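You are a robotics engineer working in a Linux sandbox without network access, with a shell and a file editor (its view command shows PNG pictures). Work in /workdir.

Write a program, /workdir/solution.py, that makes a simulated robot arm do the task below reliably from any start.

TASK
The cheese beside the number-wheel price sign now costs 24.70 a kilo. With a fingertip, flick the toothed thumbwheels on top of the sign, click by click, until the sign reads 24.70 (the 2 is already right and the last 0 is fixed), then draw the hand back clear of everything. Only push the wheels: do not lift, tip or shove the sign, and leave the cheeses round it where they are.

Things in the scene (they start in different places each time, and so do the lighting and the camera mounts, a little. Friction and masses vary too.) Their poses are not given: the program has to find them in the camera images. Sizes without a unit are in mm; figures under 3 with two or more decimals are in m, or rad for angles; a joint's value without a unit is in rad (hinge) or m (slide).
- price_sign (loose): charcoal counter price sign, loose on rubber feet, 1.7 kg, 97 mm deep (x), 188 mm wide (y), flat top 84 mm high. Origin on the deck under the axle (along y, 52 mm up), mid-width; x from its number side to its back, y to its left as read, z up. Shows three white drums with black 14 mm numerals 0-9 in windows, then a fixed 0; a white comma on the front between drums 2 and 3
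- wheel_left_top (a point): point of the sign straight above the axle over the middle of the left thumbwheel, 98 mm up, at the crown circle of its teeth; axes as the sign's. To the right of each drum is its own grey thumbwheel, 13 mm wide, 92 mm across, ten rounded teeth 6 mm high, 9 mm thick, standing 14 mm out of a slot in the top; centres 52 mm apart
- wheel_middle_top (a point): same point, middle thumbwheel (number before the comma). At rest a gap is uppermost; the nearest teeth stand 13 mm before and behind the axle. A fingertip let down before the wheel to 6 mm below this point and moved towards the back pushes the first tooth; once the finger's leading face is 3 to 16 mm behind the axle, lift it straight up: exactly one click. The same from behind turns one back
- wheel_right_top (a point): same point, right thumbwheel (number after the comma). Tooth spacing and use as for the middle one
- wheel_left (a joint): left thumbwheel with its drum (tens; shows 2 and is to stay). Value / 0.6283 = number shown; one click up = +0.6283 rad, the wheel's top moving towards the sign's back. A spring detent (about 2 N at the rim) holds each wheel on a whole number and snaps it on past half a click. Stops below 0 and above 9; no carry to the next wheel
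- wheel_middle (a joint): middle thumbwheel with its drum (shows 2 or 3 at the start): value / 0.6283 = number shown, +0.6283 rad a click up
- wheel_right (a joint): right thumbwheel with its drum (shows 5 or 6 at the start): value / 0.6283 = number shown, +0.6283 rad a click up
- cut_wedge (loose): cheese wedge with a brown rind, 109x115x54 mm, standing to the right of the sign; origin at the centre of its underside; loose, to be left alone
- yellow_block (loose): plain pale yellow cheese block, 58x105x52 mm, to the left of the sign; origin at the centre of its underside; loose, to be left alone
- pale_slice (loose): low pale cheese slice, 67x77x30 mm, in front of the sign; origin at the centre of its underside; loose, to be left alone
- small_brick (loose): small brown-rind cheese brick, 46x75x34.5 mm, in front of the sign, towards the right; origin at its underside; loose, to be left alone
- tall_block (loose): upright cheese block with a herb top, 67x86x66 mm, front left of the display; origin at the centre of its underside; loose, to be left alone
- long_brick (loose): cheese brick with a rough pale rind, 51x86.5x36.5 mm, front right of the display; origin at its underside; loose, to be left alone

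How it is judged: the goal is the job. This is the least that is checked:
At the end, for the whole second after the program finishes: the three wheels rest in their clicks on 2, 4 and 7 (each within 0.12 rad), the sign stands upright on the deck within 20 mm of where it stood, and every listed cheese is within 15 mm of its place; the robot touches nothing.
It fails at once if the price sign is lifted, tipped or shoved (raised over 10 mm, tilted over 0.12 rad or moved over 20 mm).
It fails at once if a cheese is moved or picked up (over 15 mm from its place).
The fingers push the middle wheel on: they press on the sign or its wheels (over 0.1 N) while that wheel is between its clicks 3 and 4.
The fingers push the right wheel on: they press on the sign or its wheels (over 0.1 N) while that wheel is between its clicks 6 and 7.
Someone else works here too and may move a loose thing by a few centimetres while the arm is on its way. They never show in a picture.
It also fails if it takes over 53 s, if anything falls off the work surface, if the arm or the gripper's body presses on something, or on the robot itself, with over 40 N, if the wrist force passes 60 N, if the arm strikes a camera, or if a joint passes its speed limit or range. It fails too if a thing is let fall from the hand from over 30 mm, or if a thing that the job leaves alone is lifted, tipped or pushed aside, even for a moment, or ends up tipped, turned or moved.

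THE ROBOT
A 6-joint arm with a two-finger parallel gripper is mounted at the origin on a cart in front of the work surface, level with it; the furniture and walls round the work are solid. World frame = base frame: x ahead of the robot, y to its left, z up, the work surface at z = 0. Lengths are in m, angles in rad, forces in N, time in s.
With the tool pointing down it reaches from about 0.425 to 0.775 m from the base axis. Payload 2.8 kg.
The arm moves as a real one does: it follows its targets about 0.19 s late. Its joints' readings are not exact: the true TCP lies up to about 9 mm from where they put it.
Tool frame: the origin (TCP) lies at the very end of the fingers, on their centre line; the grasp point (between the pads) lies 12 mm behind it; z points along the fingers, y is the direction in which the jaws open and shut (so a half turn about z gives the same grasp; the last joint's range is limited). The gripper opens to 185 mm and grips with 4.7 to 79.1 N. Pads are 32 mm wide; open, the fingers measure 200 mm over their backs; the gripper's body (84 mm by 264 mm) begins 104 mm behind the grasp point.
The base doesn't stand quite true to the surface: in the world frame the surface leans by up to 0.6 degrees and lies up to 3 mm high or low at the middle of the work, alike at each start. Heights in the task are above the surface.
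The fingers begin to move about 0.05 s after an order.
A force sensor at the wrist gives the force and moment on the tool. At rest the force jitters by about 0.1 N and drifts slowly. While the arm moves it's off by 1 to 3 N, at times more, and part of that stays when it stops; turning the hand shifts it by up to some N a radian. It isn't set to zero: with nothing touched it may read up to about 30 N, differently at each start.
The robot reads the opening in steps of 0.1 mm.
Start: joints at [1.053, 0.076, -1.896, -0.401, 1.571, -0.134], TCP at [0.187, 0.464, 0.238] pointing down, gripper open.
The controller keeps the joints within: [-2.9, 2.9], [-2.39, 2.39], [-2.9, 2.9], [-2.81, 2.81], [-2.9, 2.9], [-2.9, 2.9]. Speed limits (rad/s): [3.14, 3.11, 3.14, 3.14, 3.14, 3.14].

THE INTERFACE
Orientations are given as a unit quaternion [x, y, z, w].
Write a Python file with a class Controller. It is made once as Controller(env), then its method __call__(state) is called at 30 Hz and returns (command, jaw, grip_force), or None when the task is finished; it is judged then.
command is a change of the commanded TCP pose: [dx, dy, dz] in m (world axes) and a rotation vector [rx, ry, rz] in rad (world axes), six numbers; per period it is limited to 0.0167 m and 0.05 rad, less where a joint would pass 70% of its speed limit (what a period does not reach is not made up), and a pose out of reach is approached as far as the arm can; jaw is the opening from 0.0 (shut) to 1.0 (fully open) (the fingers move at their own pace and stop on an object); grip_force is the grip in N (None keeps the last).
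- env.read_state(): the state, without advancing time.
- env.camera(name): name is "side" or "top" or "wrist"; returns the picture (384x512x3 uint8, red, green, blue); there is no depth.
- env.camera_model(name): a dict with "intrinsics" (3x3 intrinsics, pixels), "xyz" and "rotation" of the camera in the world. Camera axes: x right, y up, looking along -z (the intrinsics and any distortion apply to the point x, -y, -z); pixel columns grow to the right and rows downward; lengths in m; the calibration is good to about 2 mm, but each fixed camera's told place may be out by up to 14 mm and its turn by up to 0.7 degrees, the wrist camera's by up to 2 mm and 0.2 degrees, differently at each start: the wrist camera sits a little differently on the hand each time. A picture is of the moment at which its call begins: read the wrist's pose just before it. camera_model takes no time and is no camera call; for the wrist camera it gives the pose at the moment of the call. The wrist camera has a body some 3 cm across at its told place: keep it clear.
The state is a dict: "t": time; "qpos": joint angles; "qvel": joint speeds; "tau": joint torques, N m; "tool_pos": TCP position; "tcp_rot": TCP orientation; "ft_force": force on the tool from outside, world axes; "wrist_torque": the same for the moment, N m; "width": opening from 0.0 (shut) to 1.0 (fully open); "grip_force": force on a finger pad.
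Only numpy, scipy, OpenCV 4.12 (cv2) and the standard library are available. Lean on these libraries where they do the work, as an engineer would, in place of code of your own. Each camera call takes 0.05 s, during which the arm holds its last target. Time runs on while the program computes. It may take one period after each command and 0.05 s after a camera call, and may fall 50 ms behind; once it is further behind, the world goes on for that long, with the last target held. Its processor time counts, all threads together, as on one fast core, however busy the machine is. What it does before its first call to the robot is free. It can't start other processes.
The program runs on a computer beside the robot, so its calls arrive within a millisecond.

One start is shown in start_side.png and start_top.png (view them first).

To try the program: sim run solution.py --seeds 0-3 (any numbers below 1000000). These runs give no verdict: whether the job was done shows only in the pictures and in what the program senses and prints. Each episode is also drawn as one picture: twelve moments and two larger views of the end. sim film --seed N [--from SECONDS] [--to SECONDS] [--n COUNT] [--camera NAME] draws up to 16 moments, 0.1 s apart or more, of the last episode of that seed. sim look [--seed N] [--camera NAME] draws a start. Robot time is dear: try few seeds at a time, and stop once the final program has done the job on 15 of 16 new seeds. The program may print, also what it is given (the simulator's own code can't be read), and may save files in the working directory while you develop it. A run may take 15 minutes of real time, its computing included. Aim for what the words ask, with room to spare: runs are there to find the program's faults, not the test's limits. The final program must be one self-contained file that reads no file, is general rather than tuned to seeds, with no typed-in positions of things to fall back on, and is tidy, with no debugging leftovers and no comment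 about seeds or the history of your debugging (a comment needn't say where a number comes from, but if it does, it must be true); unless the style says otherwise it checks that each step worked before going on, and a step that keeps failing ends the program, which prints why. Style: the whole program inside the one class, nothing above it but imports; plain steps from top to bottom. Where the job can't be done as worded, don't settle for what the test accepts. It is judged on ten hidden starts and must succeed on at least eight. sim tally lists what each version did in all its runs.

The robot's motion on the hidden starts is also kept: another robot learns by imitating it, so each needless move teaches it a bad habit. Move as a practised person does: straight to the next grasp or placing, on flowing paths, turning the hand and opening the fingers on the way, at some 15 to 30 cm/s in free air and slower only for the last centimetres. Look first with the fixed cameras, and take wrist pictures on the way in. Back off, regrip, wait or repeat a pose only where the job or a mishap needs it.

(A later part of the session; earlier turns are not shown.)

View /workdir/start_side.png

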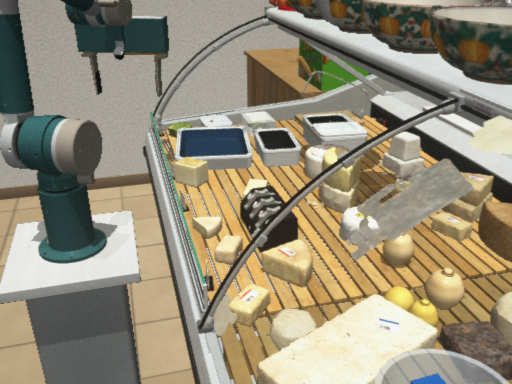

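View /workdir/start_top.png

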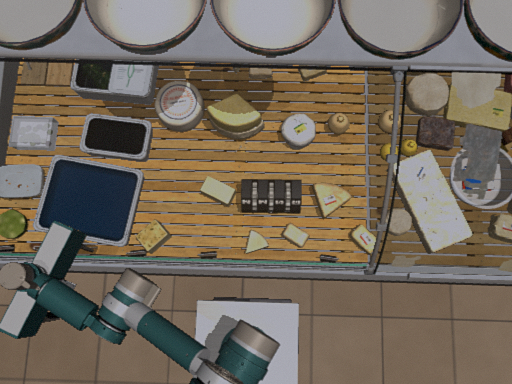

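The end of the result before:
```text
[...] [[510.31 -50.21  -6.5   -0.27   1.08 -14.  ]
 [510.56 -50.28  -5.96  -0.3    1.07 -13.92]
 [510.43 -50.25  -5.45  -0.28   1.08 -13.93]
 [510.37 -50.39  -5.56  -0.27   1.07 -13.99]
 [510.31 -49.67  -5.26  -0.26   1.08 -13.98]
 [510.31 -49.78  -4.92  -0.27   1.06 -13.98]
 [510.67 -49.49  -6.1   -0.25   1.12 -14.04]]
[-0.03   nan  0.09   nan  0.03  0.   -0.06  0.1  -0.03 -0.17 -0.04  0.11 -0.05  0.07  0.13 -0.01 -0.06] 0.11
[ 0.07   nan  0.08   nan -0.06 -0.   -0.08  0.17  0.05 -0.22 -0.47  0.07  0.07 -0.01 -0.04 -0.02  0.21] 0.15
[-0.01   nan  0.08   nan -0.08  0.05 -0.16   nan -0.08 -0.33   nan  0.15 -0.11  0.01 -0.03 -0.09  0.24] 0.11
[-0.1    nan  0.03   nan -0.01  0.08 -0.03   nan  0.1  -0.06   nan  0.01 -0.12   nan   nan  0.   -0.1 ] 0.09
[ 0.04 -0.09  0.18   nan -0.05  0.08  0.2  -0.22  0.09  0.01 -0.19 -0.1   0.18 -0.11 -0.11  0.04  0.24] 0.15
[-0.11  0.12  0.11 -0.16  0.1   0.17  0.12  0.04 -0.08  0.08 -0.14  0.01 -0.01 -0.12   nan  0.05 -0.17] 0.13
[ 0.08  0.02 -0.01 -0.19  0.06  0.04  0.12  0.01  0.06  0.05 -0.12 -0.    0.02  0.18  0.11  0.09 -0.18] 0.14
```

```bash
cd /workdir; cat > solution.py <<'E'
import cv2
import numpy as np
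from scipy.interpolate import CubicSpline
from scipy.optimize import least_squares
from scipy.spatial.transform import Rotation


class Controller:
    """Sets the price sign to 24.70 by flicking its thumbwheels with the shut fingers.

    A pose is a pair (rotation, position). The sign's frame has x to its back, y to its left and
    z up, with the origin on the deck under the middle wheel's axle. Lengths are in metres.
    """

    PERIOD = 1 / 30
    PRICE = {"middle": 4, "right": 7}
    MAY_SHOW_AT_START = {"middle": (2, 3), "right": (5, 6)}
    WHEEL_Y = {"left": 0.052, "middle": 0.0, "right": -0.052}
    MAX_FLICKS = 8
    MAX_LOOKS = 3
    JAM_FORCE = 8.0

    AXLE_Z = 0.052
    TOP_Z = 0.084
    DRUM_RADIUS = 0.030
    DRUM_BESIDE_WHEEL = 0.025

    # The fingertip's stroke as (x, z) in the sign's frame. It rises with the tooth it pushes, and
    # ends with the leading face of the 15 mm thick fingertip 9 mm behind the axle.
    READY = (-0.042, 0.110)
    LOWERED = (-0.031, 0.0915)
    PUSH = [(-0.024, 0.0913), (-0.012, 0.0938), (0.0015, 0.0942)]
    LIFTED = (0.0015, 0.108)

    # Centre lines of the numerals, in mm: x to the right of the numeral's middle, y down from its top.
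    NUMERALS = {
        1: [[(-4, 1.8), (0.2, 0.8), (0.2, 13.2)], [(-3.7, 13.2), (4.3, 13.2)]],
        2: [[(-4.6, 1.6), (-0.3, 0.5), (2, 1.4), (3.1, 3.8), (2.3, 6.3), (-4.2, 13.2), (4.2, 13.2)]],
        3: [[(-4.2, 1.2), (-0.5, 0.5), (2.1, 1.3), (3.2, 3.6), (2.1, 5.7), (-0.5, 6.5), (-2.2, 6.5)],
            [(-0.5, 6.5), (2.5, 7.5), (3.6, 10), (2.3, 12.5), (-0.7, 13.5), (-4.6, 12.6)]],
        4: [[(2.1, 14), (2.1, 0.3), (1.5, 0.6), (-4.6, 9.9), (5, 9.9)]],
        5: [[(3.4, 0.8), (-3.2, 0.8), (-3.2, 6.2), (-0.3, 5.7), (2.3, 6.7), (3.5, 9.6), (2.3, 12.4),
             (-0.8, 13.5), (-4.6, 12.6)]],
        6: [[(4, 1.1), (1, 0.5), (-2.2, 1.9), (-3.8, 5.6), (-3.7, 9.8), (-2.4, 12.6), (0.3, 13.5),
             (2.8, 12.4), (3.9, 9.5), (2.8, 6.6), (0.3, 5.6), (-2.4, 6.6), (-3.7, 9.1)]],
        7: [[(-4.5, 0.8), (3.6, 0.8), (-1.6, 14)]],
        8: [[(0, 6.6), (-2.6, 5.7), (-3.5, 3.6), (-2.6, 1.4), (0, 0.5), (2.6, 1.4), (3.5, 3.6), (2.6, 5.7),
             (0, 6.6), (-2.8, 7.5), (-3.8, 10), (-2.8, 12.6), (0, 13.5), (2.8, 12.6), (3.8, 10), (2.8, 7.5),
             (0, 6.6)]],
    }

    def __init__(self, env):
        cv2.setNumThreads(1)
        self.env = env
        self.numerals = {number: self.draw_numeral(lines) for number, lines in self.NUMERALS.items()}
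        self.state = env.read_state()
        self.target = np.array(self.state["tool_pos"])
        self.target_turn = Rotation.from_quat(self.state["tcp_rot"])
        self.velocity = np.zeros(3)
        self.camera_shift = np.zeros(3)
        self.sign = None
        self.steps = self.do_job()

    def __call__(self, state):
        self.state = state
        try:
            return next(self.steps, None)
        except RuntimeError as reason:
            print(f"Stopped: {reason}.")
            return None

    # ------------------------------------------------------------------ the job

    def do_job(self):
        # 1. Find the sign from above, and check the wrist camera's mount against the open fingers.
        self.find_sign_from_above()
        self.calibrate_wrist_camera()

        # 2. Swing over to the sign, shutting the fingers, and find it again on the way in.
        yield from self.approach()

        # 3. Read a drum, flick its wheel one click, and so on until both drums are seen to be right.
        expected = dict(self.MAY_SHOW_AT_START)
        wheel = "middle"
        for _ in range(self.MAX_FLICKS + 1):
            if wheel is None:
                shown = yield from self.read_while_leaving(expected)
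            else:
                shown = yield from self.read_from_before(wheel, expected)
            expected.update({name: (number,) for name, number in shown.items()})
            wrong = self.first_wrong(expected)
            if wrong is None:
                break
            if wrong in shown:
                direction = 1 if shown[wrong] < self.PRICE[wrong] else -1
                yield from self.flick(wrong, direction)
                expected[wrong] = (shown[wrong] + direction,)
            wheel = self.first_wrong(expected)
        else:
            yield from self.withdraw()
            raise RuntimeError("the wheels would not click to the new price")

        # 4. Draw the hand back.
        yield from self.withdraw()
        print("The sign reads 24.70.")

    def first_wrong(self, expected):
        return next((name for name, number in self.PRICE.items() if expected[name] != (number,)), None)

    def approach(self):
        overhead = self.on_sign(-0.048, 0.012, 0.185)
        middle = (self.target + overhead) / 2
        radius = (np.hypot(*self.target[:2]) + np.hypot(*overhead[:2])) / 2
        middle[:2] *= radius / np.hypot(*middle[:2])
        middle[2] = self.target[2]
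        yield from self.glide([middle, overhead], 0.26, end_velocity=self.sign[0].apply([0.01, -0.07, -0.12]))
        self.locate_sign(self.take_picture("wrist"))

    def read_from_before(self, wheel, expected):
        """Bring the fingertip before a wheel and read the drums that the fingers leave in sight."""
        x, z = self.READY
        in_sight = [name for name in self.PRICE if self.WHEEL_Y[name] >= self.WHEEL_Y[wheel]]
        for attempt in range(self.MAX_LOOKS):
            place = (x - 0.012 * attempt, self.WHEEL_Y[wheel], z + 0.012 * attempt)
            yield from self.glide([self.on_sign(*place)], 0.11)
            yield from self.catch_up(0.004)
            shown = self.look(in_sight, expected)
            if shown and np.linalg.norm(self.on_sign(*place) - self.target) < 0.008:
                return shown
        yield from self.withdraw()
        raise RuntimeError(f"could not get a clear view of the {wheel} wheel and its drum")

    def read_while_leaving(self, expected):
        """Start to draw back, reading both drums on the way."""
        yield from self.glide([self.on_sign(-0.045, self.WHEEL_Y["right"], 0.135)], 0.11,
                              end_velocity=self.sign[0].apply([-0.05, 0, 0.08]))
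        yield from self.glide([self.on_sign(-0.055, self.WHEEL_Y["right"], 0.155)], 0.10,
                              end_velocity=[0, 0, 0.10])
        shown = self.look(self.PRICE, expected)
        if shown is None:
            shown = yield from self.read_from_before("right", expected)
        return shown

    def flick(self, wheel, direction):
        """Turn a wheel by one click: up (+1) from the front or down (-1) from behind."""
        def spot(x, z):
            return self.on_sign(direction * x, self.WHEEL_Y[wheel], z)

        if np.linalg.norm(spot(*self.READY) - self.target) > 0.008:
            yield from self.glide([spot(*self.READY)], 0.11)
            yield from self.catch_up(0.004)
        free_force = np.array(self.state["ft_force"])
        stroke = [spot(*self.LOWERED)] + [spot(*place) for place in self.PUSH]
        free = yield from self.guarded(self.push(stroke), free_force)
        if not free:
            print(f"The fingertip met too much force at the {wheel} wheel; lifting it off.")
            yield self.order(np.array(self.state["tool_pos"]), self.target_turn)
            self.velocity = np.zeros(3)
        above = np.append(self.target[:2], spot(*self.LIFTED)[2])
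        yield from self.glide([above], 0.07)
        yield from self.catch_up(0.007)

    def push(self, stroke):
        yield from self.glide(stroke[:1], 0.06)
        yield from self.catch_up(0.003)
        yield from self.glide(stroke[1:], 0.04)
        yield from self.catch_up(0.0015)

    def withdraw(self):
        yield from self.glide([np.append(self.target[:2], self.on_sign(0, 0, 0.23)[2])], 0.14)
        yield from self.catch_up(0.002)

    # ------------------------------------------------------------------ motion

    def on_sign(self, x, y, z):
        turn, origin = self.sign
        return origin + turn.apply([x, y, z])

    def hand_turn(self):
        """Fingers down, with their thin side along the stroke and the camera to the sign's left."""
        back = self.sign[0].apply([1, 0, 0])
        return Rotation.from_euler("xz", [np.pi, np.arctan2(back[1], back[0]) + np.pi / 2])

    def order(self, position, turn):
        command = np.concatenate([position - self.target, (turn * self.target_turn.inv()).as_rotvec()])
        self.target, self.target_turn = position, turn
        return command, 0.0, 20.0

    def glide(self, points, speed, end_velocity=(0, 0, 0)):
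        """Lead the hand through the points on a smooth curve at a mean speed, squaring it to the sign."""
        points = np.vstack([self.target, *points])
        first_turn = self.target_turn
        swing = (self.hand_turn() * first_turn.inv()).as_rotvec()
        legs = np.linalg.norm(np.diff(points, axis=0), axis=1) + 1e-6
        ticks = int(np.ceil(max(legs.sum() / speed, np.linalg.norm(swing) / 0.8, 0.15) / self.PERIOD))
        legs[0] *= 1.25 if np.linalg.norm(self.velocity) < 0.01 else 1
        legs[-1] *= 1.25 if np.linalg.norm(end_velocity) < 0.01 else 1
        times = np.append(0, np.cumsum(legs)) / legs.sum() * ticks * self.PERIOD
        path = CubicSpline(times, points, bc_type=((1, self.velocity), (1, end_velocity)))
        for tick in range(1, ticks + 1):
            done = tick / ticks
            turn = Rotation.from_rotvec(swing * done * done * (3 - 2 * done)) * first_turn
            self.velocity = path(tick * self.PERIOD, 1)
            yield self.order(path(tick * self.PERIOD), turn)

    def catch_up(self, tolerance):
        """Hold the target until the lagging arm is near it."""
        for _ in range(15):
            if np.linalg.norm(self.state["tool_pos"] - self.target) < tolerance:
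                return
            yield self.order(self.target, self.target_turn)

    def guarded(self, motion, free_force):
        """Run a motion; break it off and return False if the fingertip jams."""
        while np.linalg.norm(self.state["ft_force"] - free_force) < self.JAM_FORCE:
            command = next(motion, None)
            if command is None:
                return True
            yield command
        return False

    # ------------------------------------------------------------------ pictures

    def take_picture(self, name):
        state = self.env.read_state()
        model = self.env.camera_model(name)
        image = self.env.camera(name)
        hand = Rotation.from_quat(state["tcp_rot"]), np.array(state["tool_pos"])
        shift = hand[0].apply(self.camera_shift) if name == "wrist" else 0
        view = np.diag([1, -1, -1]) @ Rotation.from_quat(model["rotation"]).as_matrix().T
        return {"name": name, "bright": image.max(axis=2).astype(np.float32), "hand": hand,
                "opening": 0.185 * state["width"], "eye": model["xyz"] + shift,
                "projection": model["intrinsics"] @ view}

    @staticmethod
    def project(picture, pose, points):
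        seen = (points @ pose[0].as_matrix().T + pose[1] - picture["eye"]) @ picture["projection"].T
        return seen[..., :2] / seen[..., 2:]

    @staticmethod
    def sample(image, pixels):
        return cv2.remap(image, pixels.astype(np.float32), None, cv2.INTER_CUBIC, borderMode=cv2.BORDER_REPLICATE)

    def unobscured(self, picture):
        """Mask of the picture without the gripper's body and the shut fingers."""
        mask = np.ones_like(picture["bright"])
        if picture["name"] == "wrist":
            outline = np.array([(0.019, -0.011, 0), (0.019, 0.011, 0), (0.019, 0.024, -0.085),
                                (0.019, 0.3, -0.085), (-0.1, 0.3, -0.085), (-0.1, -0.3, -0.085),
                                (0.019, -0.3, -0.085), (0.019, -0.024, -0.085)])
            cv2.fillPoly(mask, [self.project(picture, picture["hand"], outline).round().astype(np.int32)], 0)
        return mask

    def fit_edges(self, picture, pose, edges, reaches, turn_spread, mask=None):
        """Fit a body's pose so that its edges fall on the picture's edges.

        Each row of edges holds a point and the direction from dark to bright across it. Returns the
        pose and the share of the points in sight that lie within a pixel of an edge.
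        """
        image = cv2.GaussianBlur(picture["bright"], (0, 0), 0.6)
        points = edges[:, :3]
        rows = np.arange(len(points))

        def moved(change):
            return Rotation.from_rotvec(change[3:]) * pose[0], pose[1] + change[:3]

        change = np.zeros(6)
        for reach in reaches:
            pixels = self.project(picture, moved(change), points)
            across = self.project(picture, moved(change), points + 0.001 * edges[:, 3:]) - pixels
            across /= np.linalg.norm(across, axis=1, keepdims=True)
            offsets = np.arange(-reach - 0.5, reach + 0.51, 0.125)
            profiles = self.sample(image, pixels[:, None] + offsets[:, None] * across[:, None])
            rise = profiles[:, 8:] - profiles[:, :-8]
            best = rise.argmax(axis=1)
            found = pixels + offsets[4:-4][best, None] * across
            in_sight = np.ones(len(points), bool) if mask is None else self.sample(mask, pixels[None])[0] > 0.9
            usable = in_sight & (rise[rows, best] > 6)
            if usable.sum() < 20:
                return pose, 0.0

            def misses(change):
                miss = np.sum((self.project(picture, moved(change), points) - found) * across, axis=1)
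                return np.concatenate([miss[usable], 0.3 * change[3:] / turn_spread])

            fit = least_squares(misses, change, loss="soft_l1", f_scale=0.1 * reach + 0.1,
                                x_scale=[0.001] * 3 + [0.01] * 3, xtol=1e-3, ftol=1e-3, max_nfev=8)
            change = fit.x
        return moved(change), np.sum(np.abs(fit.fun[:-3]) < 1) / in_sight.sum()

    # ------------------------------------------------------------------ the wrist camera's mount

    def calibrate_wrist_camera(self):
        """The open pads' outlines show where the camera really sits relative to the fingertips."""
        picture = self.take_picture("wrist")
        edges = []
        for side in (1, -1):
            y = side * picture["opening"] / 2
            edges += [(x, y, 0, 0, -side, 0) for x in np.linspace(-0.013, 0.013, 24)]
            edges += [(-0.016, y, z, -1, 0, 0) for z in np.linspace(-0.025, -0.004, 12)]
        hand, share = self.fit_edges(picture, picture["hand"], np.array(edges), (5, 3, 1.5), np.full(3, 1e-4))
        shift = picture["hand"][0].inv().apply(picture["hand"][1] - hand[1])
        if share > 0.6 and np.linalg.norm(shift) < 0.006:
            self.camera_shift = shift
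        else:
            print("The pads were not seen clearly; using the wrist camera's told mount.")

    # ------------------------------------------------------------------ finding the sign

    def search_sign(self, picture, frame, reach, yaws, cell):
        """Match the sign's plan (dark box, three pale wheels) over the plane of its top, round a frame."""
        def grid(half_x, half_y):
            count_x, count_y = round(half_x / cell), round(half_y / cell)
            return np.mgrid[-count_x:count_x + 1, -count_y:count_y + 1] * cell

        x, y = grid(0.075 + reach[0], 0.114 + reach[1])
        pixels = self.project(picture, frame, np.dstack([x, y, np.full_like(x, self.TOP_Z)]))
        plan = self.sample(cv2.GaussianBlur(picture["bright"], (0, 0), 0.5), pixels)
        hidden = self.sample(self.unobscured(picture), pixels) < 0.5
        plan[hidden] = np.percentile(plan[~hidden], 35)

        u, v = grid(0.075, 0.114)
        matches = []
        for yaw in np.radians(yaws):
            depth, width = u * np.cos(yaw) + v * np.sin(yaw), v * np.cos(yaw) - u * np.sin(yaw)
            pattern = ((np.abs(depth) > 0.047) | (np.abs(width) > 0.094)).astype(np.float32)
            for wheel_y in self.WHEEL_Y.values():
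                pattern[(np.abs(depth) < 0.04) & (np.abs(width - wheel_y) < 0.0065)] = 1
            _, score, _, (column, row) = cv2.minMaxLoc(cv2.matchTemplate(plan, pattern, cv2.TM_CCOEFF_NORMED))
            centre = row + u.shape[0] // 2, column + u.shape[1] // 2
            matches.append((score, yaw, x[centre], y[centre]))
        score, yaw, x, y = max(matches)
        return (frame[0] * Rotation.from_euler("z", yaw), frame[1] + frame[0].apply([x, y, 0])), score

    def find_sign_from_above(self):
        middle_of_reach = Rotation.identity(), np.array([0.55, 0, 0])
        for _ in range(self.MAX_LOOKS):
            self.sign, score = self.search_sign(self.take_picture("top"), middle_of_reach, (0.17, 0.26),
                                                np.arange(-40, 41, 4), 0.004)
            if score > 0.55:
                return
        raise RuntimeError("the top camera does not show the price sign")

    def sign_edges(self, eye):
        """The sign's outline, wheels and windows as seen from an eye given in the sign's frame."""
        eye = eye * 1000
        edges = [(46.2, y, 80.4, 1, 0, 0) for y in np.linspace(-88, 88, 36)]
        for side in (1, -1):
            if side * eye[1] < 94:
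                edges += [(x, side * 94, 84, 0, side, 0) for x in np.linspace(-10, 40, 12)]
                edges += [(x, side * 94, 100.4 + 1.19 * x, 0, side, 0) for x in np.linspace(-33, -18, 5)]

        def tooth(degrees):
            return np.array([41.5 * np.sin(np.radians(degrees)), 52 + 41.5 * np.cos(np.radians(degrees))])

        for wheel_y in 1000 * np.array(list(self.WHEEL_Y.values())):
            rim = [tooth(angle) + (x, np.sqrt(4.5 ** 2 - x ** 2)) for angle in (-54, -18, 18, 54) for x in (-2, 0, 2)]
            rim += [(40 * np.sin(angle), 52 + 40 * np.cos(angle)) for angle in np.radians([-36, -3, 3, 36])]
            for side in (1, -1):
                if side * (eye[1] - wheel_y) < 6:
                    edges += [(x, wheel_y + side * 6.5, z, 0, -side, 0) for x, z in rim]
            for angle, side in [(54, 1), (-90, -1)] if eye[0] < -35 else [(54, 1)]:
                sight = eye[::2] - tooth(angle)
                x, z = tooth(angle) + side * 4.5 * np.array([sight[1], -sight[0]]) / np.linalg.norm(sight)
                edges += [(x, wheel_y + y, z, -side, 0, 0) for y in np.linspace(-4, 4, 5)]
            for y in wheel_y + 1000 * self.DRUM_BESIDE_WHEEL + np.array([-10, -8, 8, 10]):
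                edges += [(-19.5, y, 77, -1, 0, 0), (-28.3, y, 56.2, 1, 0, 0)]
        return np.array(edges) * [0.001, 0.001, 0.001, 1, 1, 1]

    def locate_sign(self, picture):
        """Update the sign's pose from a wrist picture, searching round if it is not where it was."""
        mask = self.unobscured(picture)
        for search in (False, True):
            turn, origin = self.sign
            level = Rotation.from_euler("z", turn.as_euler("ZYX")[0])
            pose = level, self.on_sign(0, 0, self.TOP_Z) - [0, 0, self.TOP_Z]
            if search:
                pose, _ = self.search_sign(picture, pose, (0.06, 0.06), np.arange(-21, 22, 3), 0.003)
            edges = self.sign_edges(pose[0].inv().apply(picture["eye"] - pose[1]))
            pose, share = self.fit_edges(picture, pose, edges, (7, 4, 2, 1.5), np.array([0.01, 0.01, 1]), mask)
            if share > 0.8:
                self.sign = pose
                return True
        return False

    # ------------------------------------------------------------------ reading the drums

    @staticmethod
    def draw_numeral(lines):
        """The part of a numeral that shows from above, at 4 pixels per mm, as blurred as the camera sees it."""
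        canvas = np.full((80, 64), 255, np.uint8)
        lines = [np.round((np.array(line) + (8, 3)) * 4).astype(np.int32) for line in lines]
        cv2.polylines(canvas, lines, False, 0, 4, cv2.LINE_AA)
        return cv2.GaussianBlur(canvas.astype(np.float32), (0, 0), sigmaX=2, sigmaY=3)[24:70, 6:58]

    def numeral_scores(self, picture, wheel):
        """Unroll the drum's face and say how well each numeral matches it."""
        down, right = np.mgrid[18:76, 0:64] / 4000
        angle = np.radians(39) + (down - 0.003) / self.DRUM_RADIUS
        face = np.dstack([-self.DRUM_RADIUS * np.sin(angle),
                          self.WHEEL_Y[wheel] + self.DRUM_BESIDE_WHEEL + 0.008 - right,
                          self.AXLE_Z + self.DRUM_RADIUS * np.cos(angle)])
        unrolled = self.sample(picture["bright"], self.project(picture, self.sign, face))
        unrolled /= np.percentile(unrolled, 85, axis=1, keepdims=True).astype(np.float32) + 1
        return {number: cv2.matchTemplate(unrolled, numeral, cv2.TM_CCOEFF_NORMED).max()
                for number, numeral in self.numerals.items()}

    def look(self, wheels, expected):
        """Take a wrist picture, locate the sign and read drums. Returns None if any of it is unclear."""
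        picture = self.take_picture("wrist")
        if not self.locate_sign(picture):
            return None
        shown = {}
        for wheel in wheels:
            scores = self.numeral_scores(picture, wheel)
            slack = 1 if len(expected[wheel]) == 1 else 0
            possible = [n for n in scores if min(expected[wheel]) - slack <= n <= max(expected[wheel]) + slack]
            shown[wheel] = max(possible, key=scores.get)
            if scores[shown[wheel]] < 0.55:
                return None
        return shown
E
cat > dev/off.py <<'E'
import sys,pickle,glob,time; sys.path.insert(0,'.')
from solution import *
np.set_printoptions(suppress=True,precision=2,linewidth=170)
class Env:
    def read_state(s): return s.st
    def camera_model(s,n): return s.m
    def camera(s,n): return s.im
e=Env()
def load(st,m,im): e.st,e.m,e.im=st,m,im
def show(c): return np.r_[c.on_sign(0,0,.092)*1000,c.sign[0].as_euler('xyz',degrees=True)]
def mk():
    c=Controller(e); f=c.fit_edges
    def g(*a):
        r=f(*a); c.shares.append(round(float(r[1]),2)); return r
    c.fit_edges=g; c.shares=[]; return c
if __name__=='__main__':
  for f in sorted(glob.glob('dev/start_*.pkl'))[::-1]:
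    d=pickle.load(open(f,'rb')); load(d['s'],*d['top']); c=mk(); t=time.time(); c.find_sign_from_above(); print(show(c),time.time()-t)
    load(d['s'],*d['wrist']); t=time.time(); c.calibrate_wrist_camera(); print(c.camera_shift*1000,c.shares,time.time()-t)
  L=pickle.load(open(sorted(glob.glob('dev/ex_*'))[0],'rb'))[1:]
  s0=c.sign; ims=[]
  for l in L:
    load(*l[1:]); 
    for off in ([0,0,0],[.03,-.03,0]):
        c.sign=(s0[0],s0[1]+off); c.shares=[]; p=c.take_picture('wrist'); t=time.time(); ok=c.locate_sign(p); print(l[0],ok,show(c),c.shares,round(time.time()-t,3))
    for w in c.WHEEL_Y: print('   ',w,np.array(list(c.numeral_scores(p,w).values())))
  im=l[3].copy(); im[c.unobscured(p)<.5,0]+=80; cv2.imwrite('dev/a.png',cv2.resize(im,None,fx=2,fy=2)[...,::-1])
E
python3 dev/off.py
```

View /workdir/dev/a.png

```text
[486. 100.  92.   0.   0.  12.] 0.03941965103149414
[-0.52  2.03  3.14] [0.97] 0.062452077865600586
[510. -44.  92.   0.   0. -16.] 0.041297197341918945
[-0.22  0.22  3.31] [0.99] 0.047631263732910156
a True [511.96 -51.43  81.63  -0.11   0.13 -13.79] [1.0] 0.041
a True [512.08 -51.44  81.51  -0.11   0.16 -13.73] [0.0, 1.0] 0.064
    left [0.41 0.87 0.43 0.4  0.26 0.26 0.5  0.38]
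    middle [0.57 0.55 0.91 0.5  0.62 0.43 0.42 0.66]
    right [0.14 0.17 0.11 0.33 0.2  0.2  0.13 0.17]
0 True [512.2  -50.31  81.82  -0.37   0.76 -13.95] [0.99] 0.046
0 True [512.19 -50.3   81.76  -0.41   0.72 -13.98] [0.14, 1.0] 0.124
    left [0.37 0.91 0.49 0.26 0.19 0.25 0.45 0.45]
    middle [0.65 0.62 0.91 0.52 0.57 0.41 0.49 0.66]
    right [0.24 0.15 0.46 0.37 0.72 0.88 0.23 0.73]
1 True [512.19 -50.24  82.52  -0.46   0.49 -13.96] [1.0] 0.046
1 True [512.2  -50.24  82.43  -0.44   0.44 -13.95] [0.14, 1.0] 0.122
    left [0.32 0.9  0.53 0.34 0.19 0.26 0.5  0.48]
    middle [0.58 0.61 0.9  0.53 0.58 0.44 0.45 0.67]
    right [0.22 0.02 0.37 0.29 0.66 0.88 0.18 0.69]
2 True [512.27 -50.31  83.03  -0.42   0.81 -13.94] [1.0] 0.047
2 True [512.25 -50.32  83.02  -0.39   0.78 -13.94] [0.0, 1.0] 0.1
    left [0.39 0.9  0.51 0.44 0.22 0.3  0.5  0.45]
    middle [0.61 0.61 0.86 0.59 0.55 0.44 0.43 0.66]
    right [-0.1  -0.23 -0.04  0.11  0.16  0.28  0.01  0.17]
3 True [511.88 -50.39  83.33  -0.42   0.27 -14.05] [1.0] 0.046
3 True [511.87 -50.38  83.36  -0.43   0.26 -14.06] [0.0, 1.0] 0.086
    left [0.55 0.85 0.47 0.33 0.2  0.23 0.52 0.38]
    middle [0.64 0.58 0.87 0.57 0.55 0.43 0.55 0.64]
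    right [0.34 0.43 0.38 0.27 0.69 0.87 0.38 0.63]
4 True [512.23 -49.74  83.34  -0.38   1.06 -13.99] [1.0] 0.049
4 True [512.23 -49.74  83.34  -0.37   1.09 -13.98] [0.21, 1.0] 0.112
    left [0.35 0.89 0.44 0.49 0.2  0.34 0.47 0.44]
    middle [0.56 0.6  0.87 0.54 0.54 0.44 0.47 0.66]
    right [0.33 0.22 0.35 0.35 0.66 0.92 0.27 0.7 ]
5 True [511.98 -49.81  83.67  -0.32   0.54 -14.02] [0.99] 0.047
5 True [511.99 -49.82  83.59  -0.26   0.57 -14.02] [0.18, 0.99] 0.114
    left [0.48 0.87 0.52 0.45 0.24 0.32 0.5  0.42]
    middle [0.56 0.55 0.87 0.48 0.54 0.4  0.55 0.64]
    right [0.42 0.43 0.43 0.25 0.73 0.89 0.33 0.67]
6 True [512.76 -49.6   82.56  -0.38   1.34 -14.03] [0.99] 0.051
6 True [512.73 -49.59  82.56  -0.37   1.29 -14.05] [0.16, 0.99] 0.13
    left [0.35 0.92 0.45 0.24 0.2  0.26 0.42 0.44]
    middle [0.57 0.58 0.91 0.43 0.6  0.47 0.41 0.68]
    right [0.15 0.1  0.41 0.33 0.73 0.94 0.2  0.72]
```

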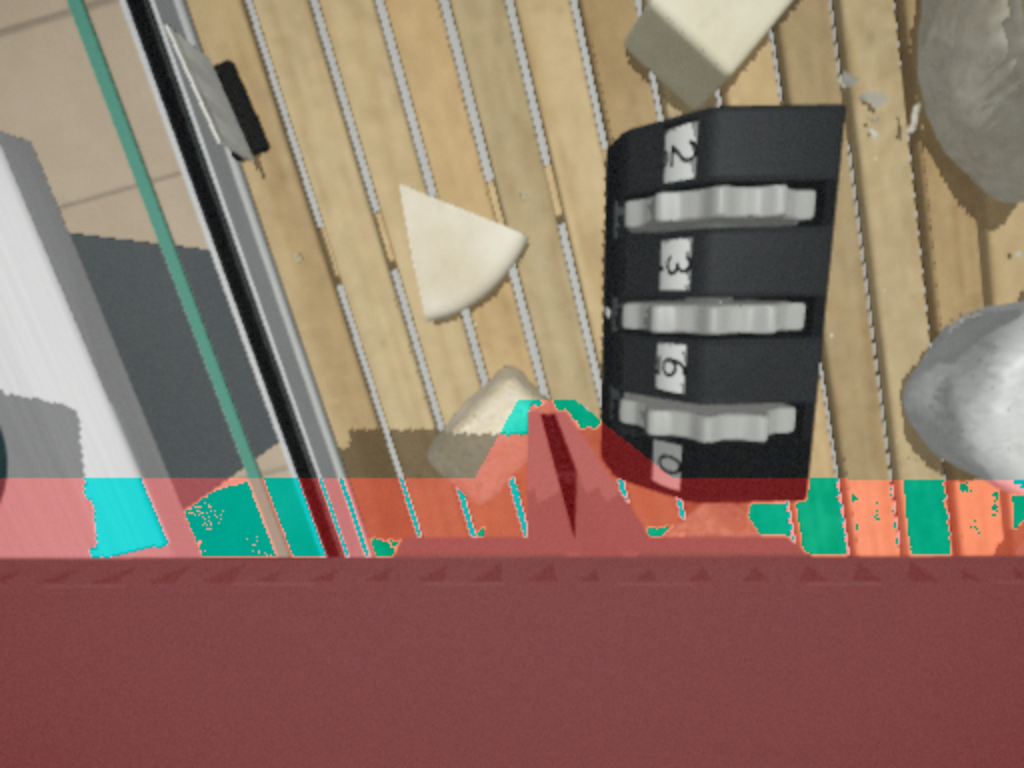

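```bash
cd /workdir; python3 - <<'E'
s=open('solution.py').read()
s=s.replace("0.024, -0.085","0.02, -0.113").replace("-0.085","-0.113").replace("0.3, -0.113","0.15, -0.113").replace("(-0.1, ","(-0.05, ")
open('solution.py','w').write(s)
E
cat > dev/log.py <<'E'


import pickle, time
Base = Controller
class Controller(Base):
    TOUCH = __TOUCH__
    def __init__(s, env):
        s.ticks=[]; s.pics=[]
        class E:
            read_state=env.read_state
            def camera_model(_,n): s._m=env.camera_model(n); s._st=env.read_state(); return s._m
            def camera(_,n):
                im=env.camera(n); s.pics.append((n,s._st,s._m,im)); return im
        e=E(); e.read_state=env.read_state
        Base.__init__(s,e)
    def __call__(s,st):
        out=Base.__call__(s,st)
        rel=s.sign[0].inv().apply(st['tool_pos']-s.sign[1]); tg=s.sign[0].inv().apply(s.target-s.sign[1])
        s.ticks.append(np.r_[st['t'],st['tool_pos'],s.target,s.sign[0].inv().apply(st['ft_force']),rel,tg])
        if out is None:
            s.take_picture('wrist')
            pickle.dump(dict(ticks=np.array(s.ticks),pics=s.pics),open('/workdir/dev/run_%d.pkl'%(time.time()*1000),'wb'))
        return out
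    def fit_edges(s,*a):
        r=Base.fit_edges(s,*a); s.share=r[1]; return r
    def calibrate_wrist_camera(s):
        Base.calibrate_wrist_camera(s); print('shift',(s.camera_shift*1000).round(2),round(s.share,2),'top',s.sign[1].round(3))
    def locate_sign(s,p):
        ok=Base.locate_sign(s,p); print('t %.2f'%s.state['t'],ok,round(s.share,2),(s.on_sign(0,0,.092)*1000).round(1),s.sign[0].as_euler('xyz',degrees=True).round(1)); return ok
    def numeral_scores(s,p,w):
        r=Base.numeral_scores(s,p,w); o=sorted(r,key=r.get)[::-1]; print('     ',w,o[0],'%.2f'%r[o[0]],o[1],'%.2f'%r[o[1]]); return r
    def probe(s,a,d,lim):
        yield from s.glide([s.on_sign(*a)],.05)
        for i in range(15): yield s.order(s.target,s.target_turn)
        f0=s.state['ft_force'].copy(); d=np.array(d); H=[]
        for i in range(120):
            yield s.order(s.target+s.sign[0].apply(d)*.00012,s.target_turn)
            f=-s.sign[0].inv().apply(s.state['ft_force']-f0)@d
            H.append((round(float(1000*s.sign[0].inv().apply(s.state['tool_pos']-s.sign[1])@abs(d)),2),round(float(f),1)))
            if f>lim: break
        print('probe',H[-8:])
        yield from s.glide([s.on_sign(*a)],.05)
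    def flick(s,w,d):
        if s.TOUCH:
            s.TOUCH=False
            for i in range(12): yield s.order(s.target,s.target_turn)
            s.locate_sign(s.take_picture('wrist'))
            yield from s.glide([s.on_sign(.015,.026,.112)],.08)
            yield from s.probe((.015,.026,.091),(0,0,-1),3)
            yield from s.glide([s.on_sign(.015,.026,.112)],.08); yield from s.catch_up(.002)
            yield from s.glide([s.on_sign(-.035,0,.112)],.08); yield from s.catch_up(.002)
            yield from s.probe((-.031,0,.0915),(1,0,0),1.2)
            yield from s.glide([s.on_sign(-.042,0,.11)],.08); yield from s.catch_up(.002)
        yield from Base.flick(s,w,d)
E
cat > dev/mk.sh <<'E'
cat solution.py dev/log.py | sed "s/__TOUCH__/$1/" > dev/t.py
E
sh dev/mk.sh True; sim run dev/t.py --seeds 0-1
```

```text
seed 0: ran (19.63 s)
  peaks (forces smoothed over 0.04 s; joint_speed as a share of its limit): {'wrist_N': 10.66, 'joint_speed': 0.26}
  printed:
    shift [-0.17  0.21  3.31] 0.97 top [ 0.51  -0.044  0.   ]
    t 2.40 True 1.0 [511.4 -50.4  83.7] [ -0.4   0.9 -14. ]
    t 3.48 True 0.99 [512.6 -50.3  83. ] [ -0.2   0.9 -13.8]
          middle 3 0.91 8 0.69
    t 3.93 True 1.0 [512.7 -50.3  82.7] [ -0.3   0.7 -13.9]
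    probe [(88.22, 0.2), (88.1, 0.3), (87.97, 0.4), (87.86, 0.3), (87.74, 0.1), (87.62, 0.3), (87.54, 1.8), (87.47, 4.4)]
    probe [(-26.49, -0.0), (-26.37, 0.1), (-26.25, 0.4), (-26.12, 0.4), (-26.01, 0.4), (-25.89, 0.7), (-25.79, 1.0), (-25.69, 1.6)]
    t 14.68 True 0.98 [512.5 -49.6  83.6] [ -0.5   1.  -14. ]
          middle 4 0.94 3 0.54
          right 6 0.93 8 0.73
    t 17.33 True 0.99 [512.2 -49.6  83.1] [ -0.4   0.9 -14. ]
          middle 4 0.93 3 0.53
          right 7 0.93 2 0.67
    The sign reads 24.70.
seed 1: ran (19.62 s)
  peaks (forces smoothed over 0.04 s; joint_speed as a share of its limit): {'wrist_N': 11.34, 'joint_speed': 0.4}
  printed:
    shift [-0.57  2.03  3.17] 0.99 top [0.486 0.1   0.   ]
    t 1.87 False 0.51 [486. 100.  92.] [ 0.  0. 12.]
    t 2.88 True 0.99 [505.3  78.3  82.3] [-0.7  1.6 12.6]
          middle 3 0.90 8 0.65
    t 3.37 True 0.99 [505.2  78.4  82. ] [-0.3  1.3 12.7]
          middle 3 0.90 8 0.65
    t 3.82 True 0.96 [505.1  78.5  82.2] [-0.2  1.3 12.7]
    probe [(87.98, 0.2), (87.87, -0.1), (87.75, -0.1), (87.63, -0.2), (87.51, -0.1), (87.39, 0.4), (87.32, 2.3), (87.27, 5.1)]
    probe [(-26.41, -0.1), (-26.28, -0.1), (-26.16, -0.2), (-26.05, -0.3), (-25.93, -0.2), (-25.82, 0.5), (-25.71, 1.2), (-25.6, 2.1)]
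    t 14.70 True 0.99 [505.   78.7  82.7] [-0.1  1.4 12.7]
          middle 4 0.92 3 0.57
          right 6 0.93 8 0.71
    t 17.35 True 0.99 [504.7  78.7  82.5] [-0.1  1.2 12.7]
          middle 4 0.94 3 0.60
          right 7 0.84 2 0.71
    The sign reads 24.70.
seed 0 drawn, picture: /workdir/pics/film_5_0.png
seed 1 drawn, picture: /workdir/pics/film_5_1.png
2 run
```

```bash
cd /workdir; python3 - <<'E'
s=open('solution.py').read()
s=s.replace("(x, y, 0, 0, -side, 0) for x","(x, y, -self.PAD_SETBACK, 0, -side, 0) for x").replace("np.linspace(-0.025, -0.004, 12)","np.linspace(-0.028, -0.007, 12)")
s=s.replace("    JAM_FORCE = 8.0\n","    JAM_FORCE = 8.0\n    PAD_SETBACK = 0.0034  # The black pads are seen to end this far short of the fingertips.\n")
open('solution.py','w').write(s)
E
cat > dev/tk.py <<'E'
import pickle,glob,sys,numpy as np,cv2
np.set_printoptions(suppress=True,precision=2,linewidth=170)
d=pickle.load(open(sorted(glob.glob('dev/run_*'))[int(sys.argv[1])],'rb'));T=d['ticks']
for r in T[(T[:,0]>float(sys.argv[2]))&(T[:,0]<float(sys.argv[3]))][::int(sys.argv[4])]: print('%.2f'%r[0],r[10:13]*1000,r[13:16]*1000,r[7:10]-T[0,7:10])
E
python3 dev/tk.py -1 12 20 2; python3 - <<'E'
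import pickle,glob,cv2,numpy as np
d=pickle.load(open(sorted(glob.glob('dev/run_*'))[-1],'rb'));a=[p[3] for p in d['pics']][2:]
a=(a+[a[0]*0]*6)[:6]
cv2.imwrite('dev/a.png',np.vstack([np.hstack(a[i:i+3]) for i in (0,3)])[...,::-1])
E
```

View /workdir/dev/a.png

```text
12.02 [-40.53   0.19 111.46] [-42.   0. 110.] [-0.64 -0.41 -0.48]
12.08 [-41.25   0.18 110.96] [-41.04  -0.   108.39] [-0.66 -0.05 -0.44]
12.15 [-41.56   0.18 110.72] [-38.69  -0.   104.44] [-0.59 -0.03 -0.34]
12.22 [-41.56   0.18 110.68] [-35.75   0.    99.49] [-0.76 -0.03  0.82]
12.28 [-41.12   0.19 109.24] [-33.01   0.    94.88] [-1.38  0.16  0.52]
12.35 [-39.55   0.24 105.74] [-31.26   0.    91.93] [-0.68  0.6   0.62]
12.42 [-38.43   0.28 100.15] [-31.   -0.   91.5] [-2.02  0.71 -0.08]
12.48 [-37.2    0.32  94.82] [-31.   -0.   91.5] [-1.25  0.57 -0.45]
12.55 [-35.46   0.35  91.83] [-31.   -0.   91.5] [-0.88  0.45 -0.35]
12.62 [-33.82   0.39  91.06] [-30.68  -0.    91.47] [-0.9   0.18 -0.05]
12.68 [-32.57   0.4   91.42] [-28.54  -0.    91.31] [-0.91 -0.3  -0.28]
12.75 [-31.68   0.41  91.94] [-25.31  -0.    91.25] [-1.52 -0.21  0.34]
12.82 [-30.34   0.44  92.32] [-22.04  -0.    91.51] [-1.49 -0.15 -0.45]
12.88 [-27.58   0.48  92.89] [-19.08  -0.    92.1 ] [-1.81  0.   -0.07]
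12.95 [-24.19   0.52  93.41] [-16.24  -0.    92.84] [-4.44 -0.67  4.15]
13.02 [-21.54   0.56  93.36] [-13.33  -0.    93.55] [-2.88 -0.75  1.9 ]
13.08 [-18.82   0.59  93.55] [-10.16   0.    94.05] [-1.86  0.13  1.64]
13.15 [-16.04   0.62  93.99] [-6.84  0.   94.3 ] [-1.32 -0.49  0.51]
13.22 [-13.14   0.68  94.52] [-3.69 -0.   94.36] [-1.36 -0.44  0.07]
13.28 [-10.04   0.72  94.98] [-1.02  0.   94.32] [-0.81 -0.41 -0.87]
13.35 [-6.57  0.76 95.55] [ 0.81  0.   94.24] [-0.26 -0.17  2.71]
13.42 [-3.35  0.81 95.9 ] [ 1.5  0.  94.2] [-0.05  0.4   2.85]
13.48 [-0.95  0.85 95.78] [ 1.5  0.  94.2] [-1.23  0.29  0.32]
13.55 [ 0.    0.76 94.99] [ 1.5  0.  94.2] [-2.11  0.5   0.93]
13.62 [ 0.57  0.66 94.62] [ 1.45 -0.02 97.78] [-2.95  0.58  1.98]
13.68 [ 0.84  0.63 94.62] [  1.37  -0.05 104.42] [-2.64  0.77  1.68]
13.75 [ 0.38  0.58 94.39] [  1.32  -0.07 108.  ] [-2.45  0.8   3.02]
13.82 [-0.48  0.44 96.04] [  1.32  -0.07 108.  ] [-1.36 -0.64 -1.66]
13.88 [  0.3    0.35 100.95] [  1.32  -0.07 108.  ] [-1.64 -0.73 -0.4 ]
13.95 [  1.66   0.33 105.7 ] [ -0.02  -1.68 108.06] [-1.83 -0.46  1.05]
14.02 [  2.03   0.33 107.99] [ -3.63  -6.01 108.23] [-0.95  0.12  0.62]
14.08 [  1.94  -0.22 108.92] [ -8.91 -12.34 108.47] [-1.3   0.74 -0.13]
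14.15 [  1.75  -2.26 110.25] [-15.25 -19.94 108.76] [-0.09  1.57  0.44]
14.22 [ -2.32  -6.26 109.85] [-22.05 -28.08 109.08] [ 0.21  0.6  -0.51]
14.28 [ -8.01 -12.05 109.45] [-28.69 -36.05 109.38] [-0.18  0.44 -0.22]
14.35 [-14.42 -19.08 109.4 ] [-34.58 -43.1  109.66] [-0.52  0.47 -0.37]
14.42 [-20.83 -26.68 109.7 ] [-39.1  -48.53 109.87] [-0.33 -0.06 -0.41]
14.48 [-27.01 -34.19 110.12] [-41.65 -51.58 109.98] [-1.37  0.09  0.45]
14.55 [-32.58 -40.92 110.48] [-42. -52. 110.] [-0.84 -0.41 -0.4 ]
14.62 [-36.94 -46.09 110.76] [-42. -52. 110.] [-1.38 -1.16 -0.16]
14.68 [-39.18 -50.   109.59] [-41.27 -52.77 108.29] [-1.41 -0.31 -0.12]
14.80 [-40.73 -51.9  109.57] [-39.6  -52.64 105.55] [-0.9  -0.15 -0.03]
14.87 [-40.75 -52.1  109.59] [-36.98 -52.45 101.27] [-1.09 -0.09 -0.77]
14.93 [-39.54 -52.22 110.13] [-34.16 -52.24  96.67] [-0.93 -0.16  0.6 ]
15.00 [-38.03 -52.34 108.34] [-31.92 -52.07  93.  ] [-1.31 -0.35  0.64]
15.07 [-37.   -52.39 103.67] [-31.  -52.   91.5] [-1.24  0.16  1.06]
15.13 [-36.37 -52.39  97.87] [-31.  -52.   91.5] [-2.13 -0.01 -0.39]
15.20 [-35.78 -52.4   93.17] [-31.  -52.   91.5] [-0.64 -0.27 -0.95]
15.27 [-34.47 -52.5   91.22] [-31.  -52.   91.5] [-0.64 -0.05 -0.74]
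15.33 [-33.03 -52.63  91.2 ] [-29.81 -52.    91.4 ] [-0.94  0.05 -0.63]
15.40 [-31.97 -52.73  91.76] [-26.99 -52.    91.25] [-0.86 -0.34  0.1 ]
15.47 [-31.02 -52.59  92.18] [-23.63 -52.    91.33] [-1.38 -0.12 -0.34]
15.53 [-29.02 -52.36  92.63] [-20.53 -52.    91.78] [-1.57 -0.44 -0.45]
15.60 [-25.64 -52.22  93.35] [-17.66 -52.    92.46] [-0.07 -0.47  0.6 ]
15.67 [-22.77 -52.06  93.44] [-14.8  -52.    93.21] [-3.38 -0.05  2.73]
15.73 [-20.15 -51.88  93.43] [-11.78 -52.    93.84] [-2.24  0.21  2.05]
15.80 [-17.44 -51.76  93.74] [ -8.5 -52.   94.2] [-2.27  0.14  0.85]
15.87 [-14.6  -51.7   94.25] [ -5.22 -52.    94.35] [-1.53  0.08  0.02]
15.93 [-11.61 -51.64  94.74] [ -2.27 -52.    94.35] [-0.95  0.3  -0.47]
16.00 [ -8.35 -51.61  95.21] [  0.02 -52.    94.28] [-1.11 -0.04  2.17]
16.07 [ -4.66 -51.64  95.97] [  1.32 -52.    94.21] [-0.97 -0.23  7.06]
16.13 [ -1.63 -51.65  96.29] [  1.5 -52.   94.2] [-0.34 -0.04  0.51]
16.20 [ -0.36 -51.57  95.38] [  1.5 -52.   94.2] [-0.57 -0.35 -0.65]
16.27 [  0.45 -51.53  94.78] [  1.48 -52.01  95.22] [-1.39 -0.46  1.23]
16.33 [  0.95 -51.54  94.7 ] [  1.37 -52.06 101.1 ] [-2.67 -0.28  1.91]
16.40 [  0.88 -51.51  94.6 ] [  1.27 -52.11 106.97] [-2.65 -0.73  2.88]
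16.47 [ -0.15 -51.42  94.73] [  1.25 -52.12 107.99] [-1.2  -0.12 -1.31]
16.53 [ -0.3  -51.44  98.28] [  1.25 -52.12 107.99] [-1.48  0.4  -0.52]
16.60 [  1.05 -51.61 103.68] [  0.76 -52.12 108.17] [-1.05 -0.38  0.59]
16.67 [  1.96 -51.73 107.24] [ -2.76 -52.11 109.52] [-0.9   0.25  1.01]
16.73 [  1.72 -51.72 108.48] [ -8.89 -52.09 112.03] [-1.13  0.49 -0.53]
16.80 [  1.62 -51.74 110.19] [-16.66 -52.07 115.5 ] [ 0.34  0.11 -0.34]
16.87 [ -0.6  -51.57 112.48] [-25.12 -52.04 119.73] [ 1.05 -0.26  0.22]
16.93 [ -6.81 -51.06 114.38] [-33.3  -52.02 124.53] [ 1.03 -0.72 -0.77]
17.00 [-14.77 -50.42 117.07] [-40.25 -52.01 129.68] [-0.6  -0.34 -0.59]
17.07 [-22.68 -49.79 121.06] [-45. -52. 135.] [-0.45 -1.08 -0.3 ]
17.13 [-30.19 -49.4  125.8 ] [-48.66 -51.99 140.33] [-1.26  0.4   1.11]
17.20 [-36.68 -49.27 130.91] [-52.23 -51.97 145.82] [-0.65 -0.5  -0.68]
17.27 [-41.84 -49.23 136.2 ] [-54.61 -51.98 151.77] [-0.99 -0.36  0.25]
17.33 [-45.76 -49.02 142.23] [-54.69 -51.79 159.43] [-0.86 -0.08 -0.71]
17.45 [-52.09 -48.91 150.86] [-54.85 -51.86 169.02] [-1.3  -0.35 -0.06]
17.52 [-55.44 -48.9  153.76] [-55.03 -51.94 180.5 ] [-1.25  0.72 -1.97]
17.58 [-57.59 -48.93 158.26] [-55.23 -52.02 192.78] [-1.14  0.38 -2.17]
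17.65 [-58.14 -49.04 166.19] [-55.43 -52.1  204.77] [-0.94  0.82 -1.91]
17.72 [-57.96 -49.18 176.74] [-55.6  -52.17 215.38] [-2.69  0.31 -0.77]
17.78 [-57.59 -49.31 188.52] [-55.73 -52.23 223.52] [-1.26 -0.28 -0.14]
17.85 [-57.25 -49.44 200.3 ] [-55.81 -52.26 228.12] [-0.38  0.9  -0.32]
17.92 [-56.95 -49.55 210.96] [-55.82 -52.26 228.74] [-0.68  1.15  0.46]
17.98 [-56.66 -49.65 219.44] [-55.82 -52.26 228.74] [-2.2   0.39  1.05]
18.05 [-56.52 -49.7  224.73] [-55.82 -52.26 228.74] [-0.99 -0.03  1.21]
18.12 [-56.67 -49.94 226.96] [-55.82 -52.26 228.74] [-0.8   0.25  0.28]
18.18 [-56.85 -50.34 227.52] [-55.82 -52.26 228.74] [-0.85 -0.26 -0.49]
18.25 [-56.86 -50.74 227.76] [-55.82 -52.26 228.74] [-1.21 -0.41 -0.46]
```

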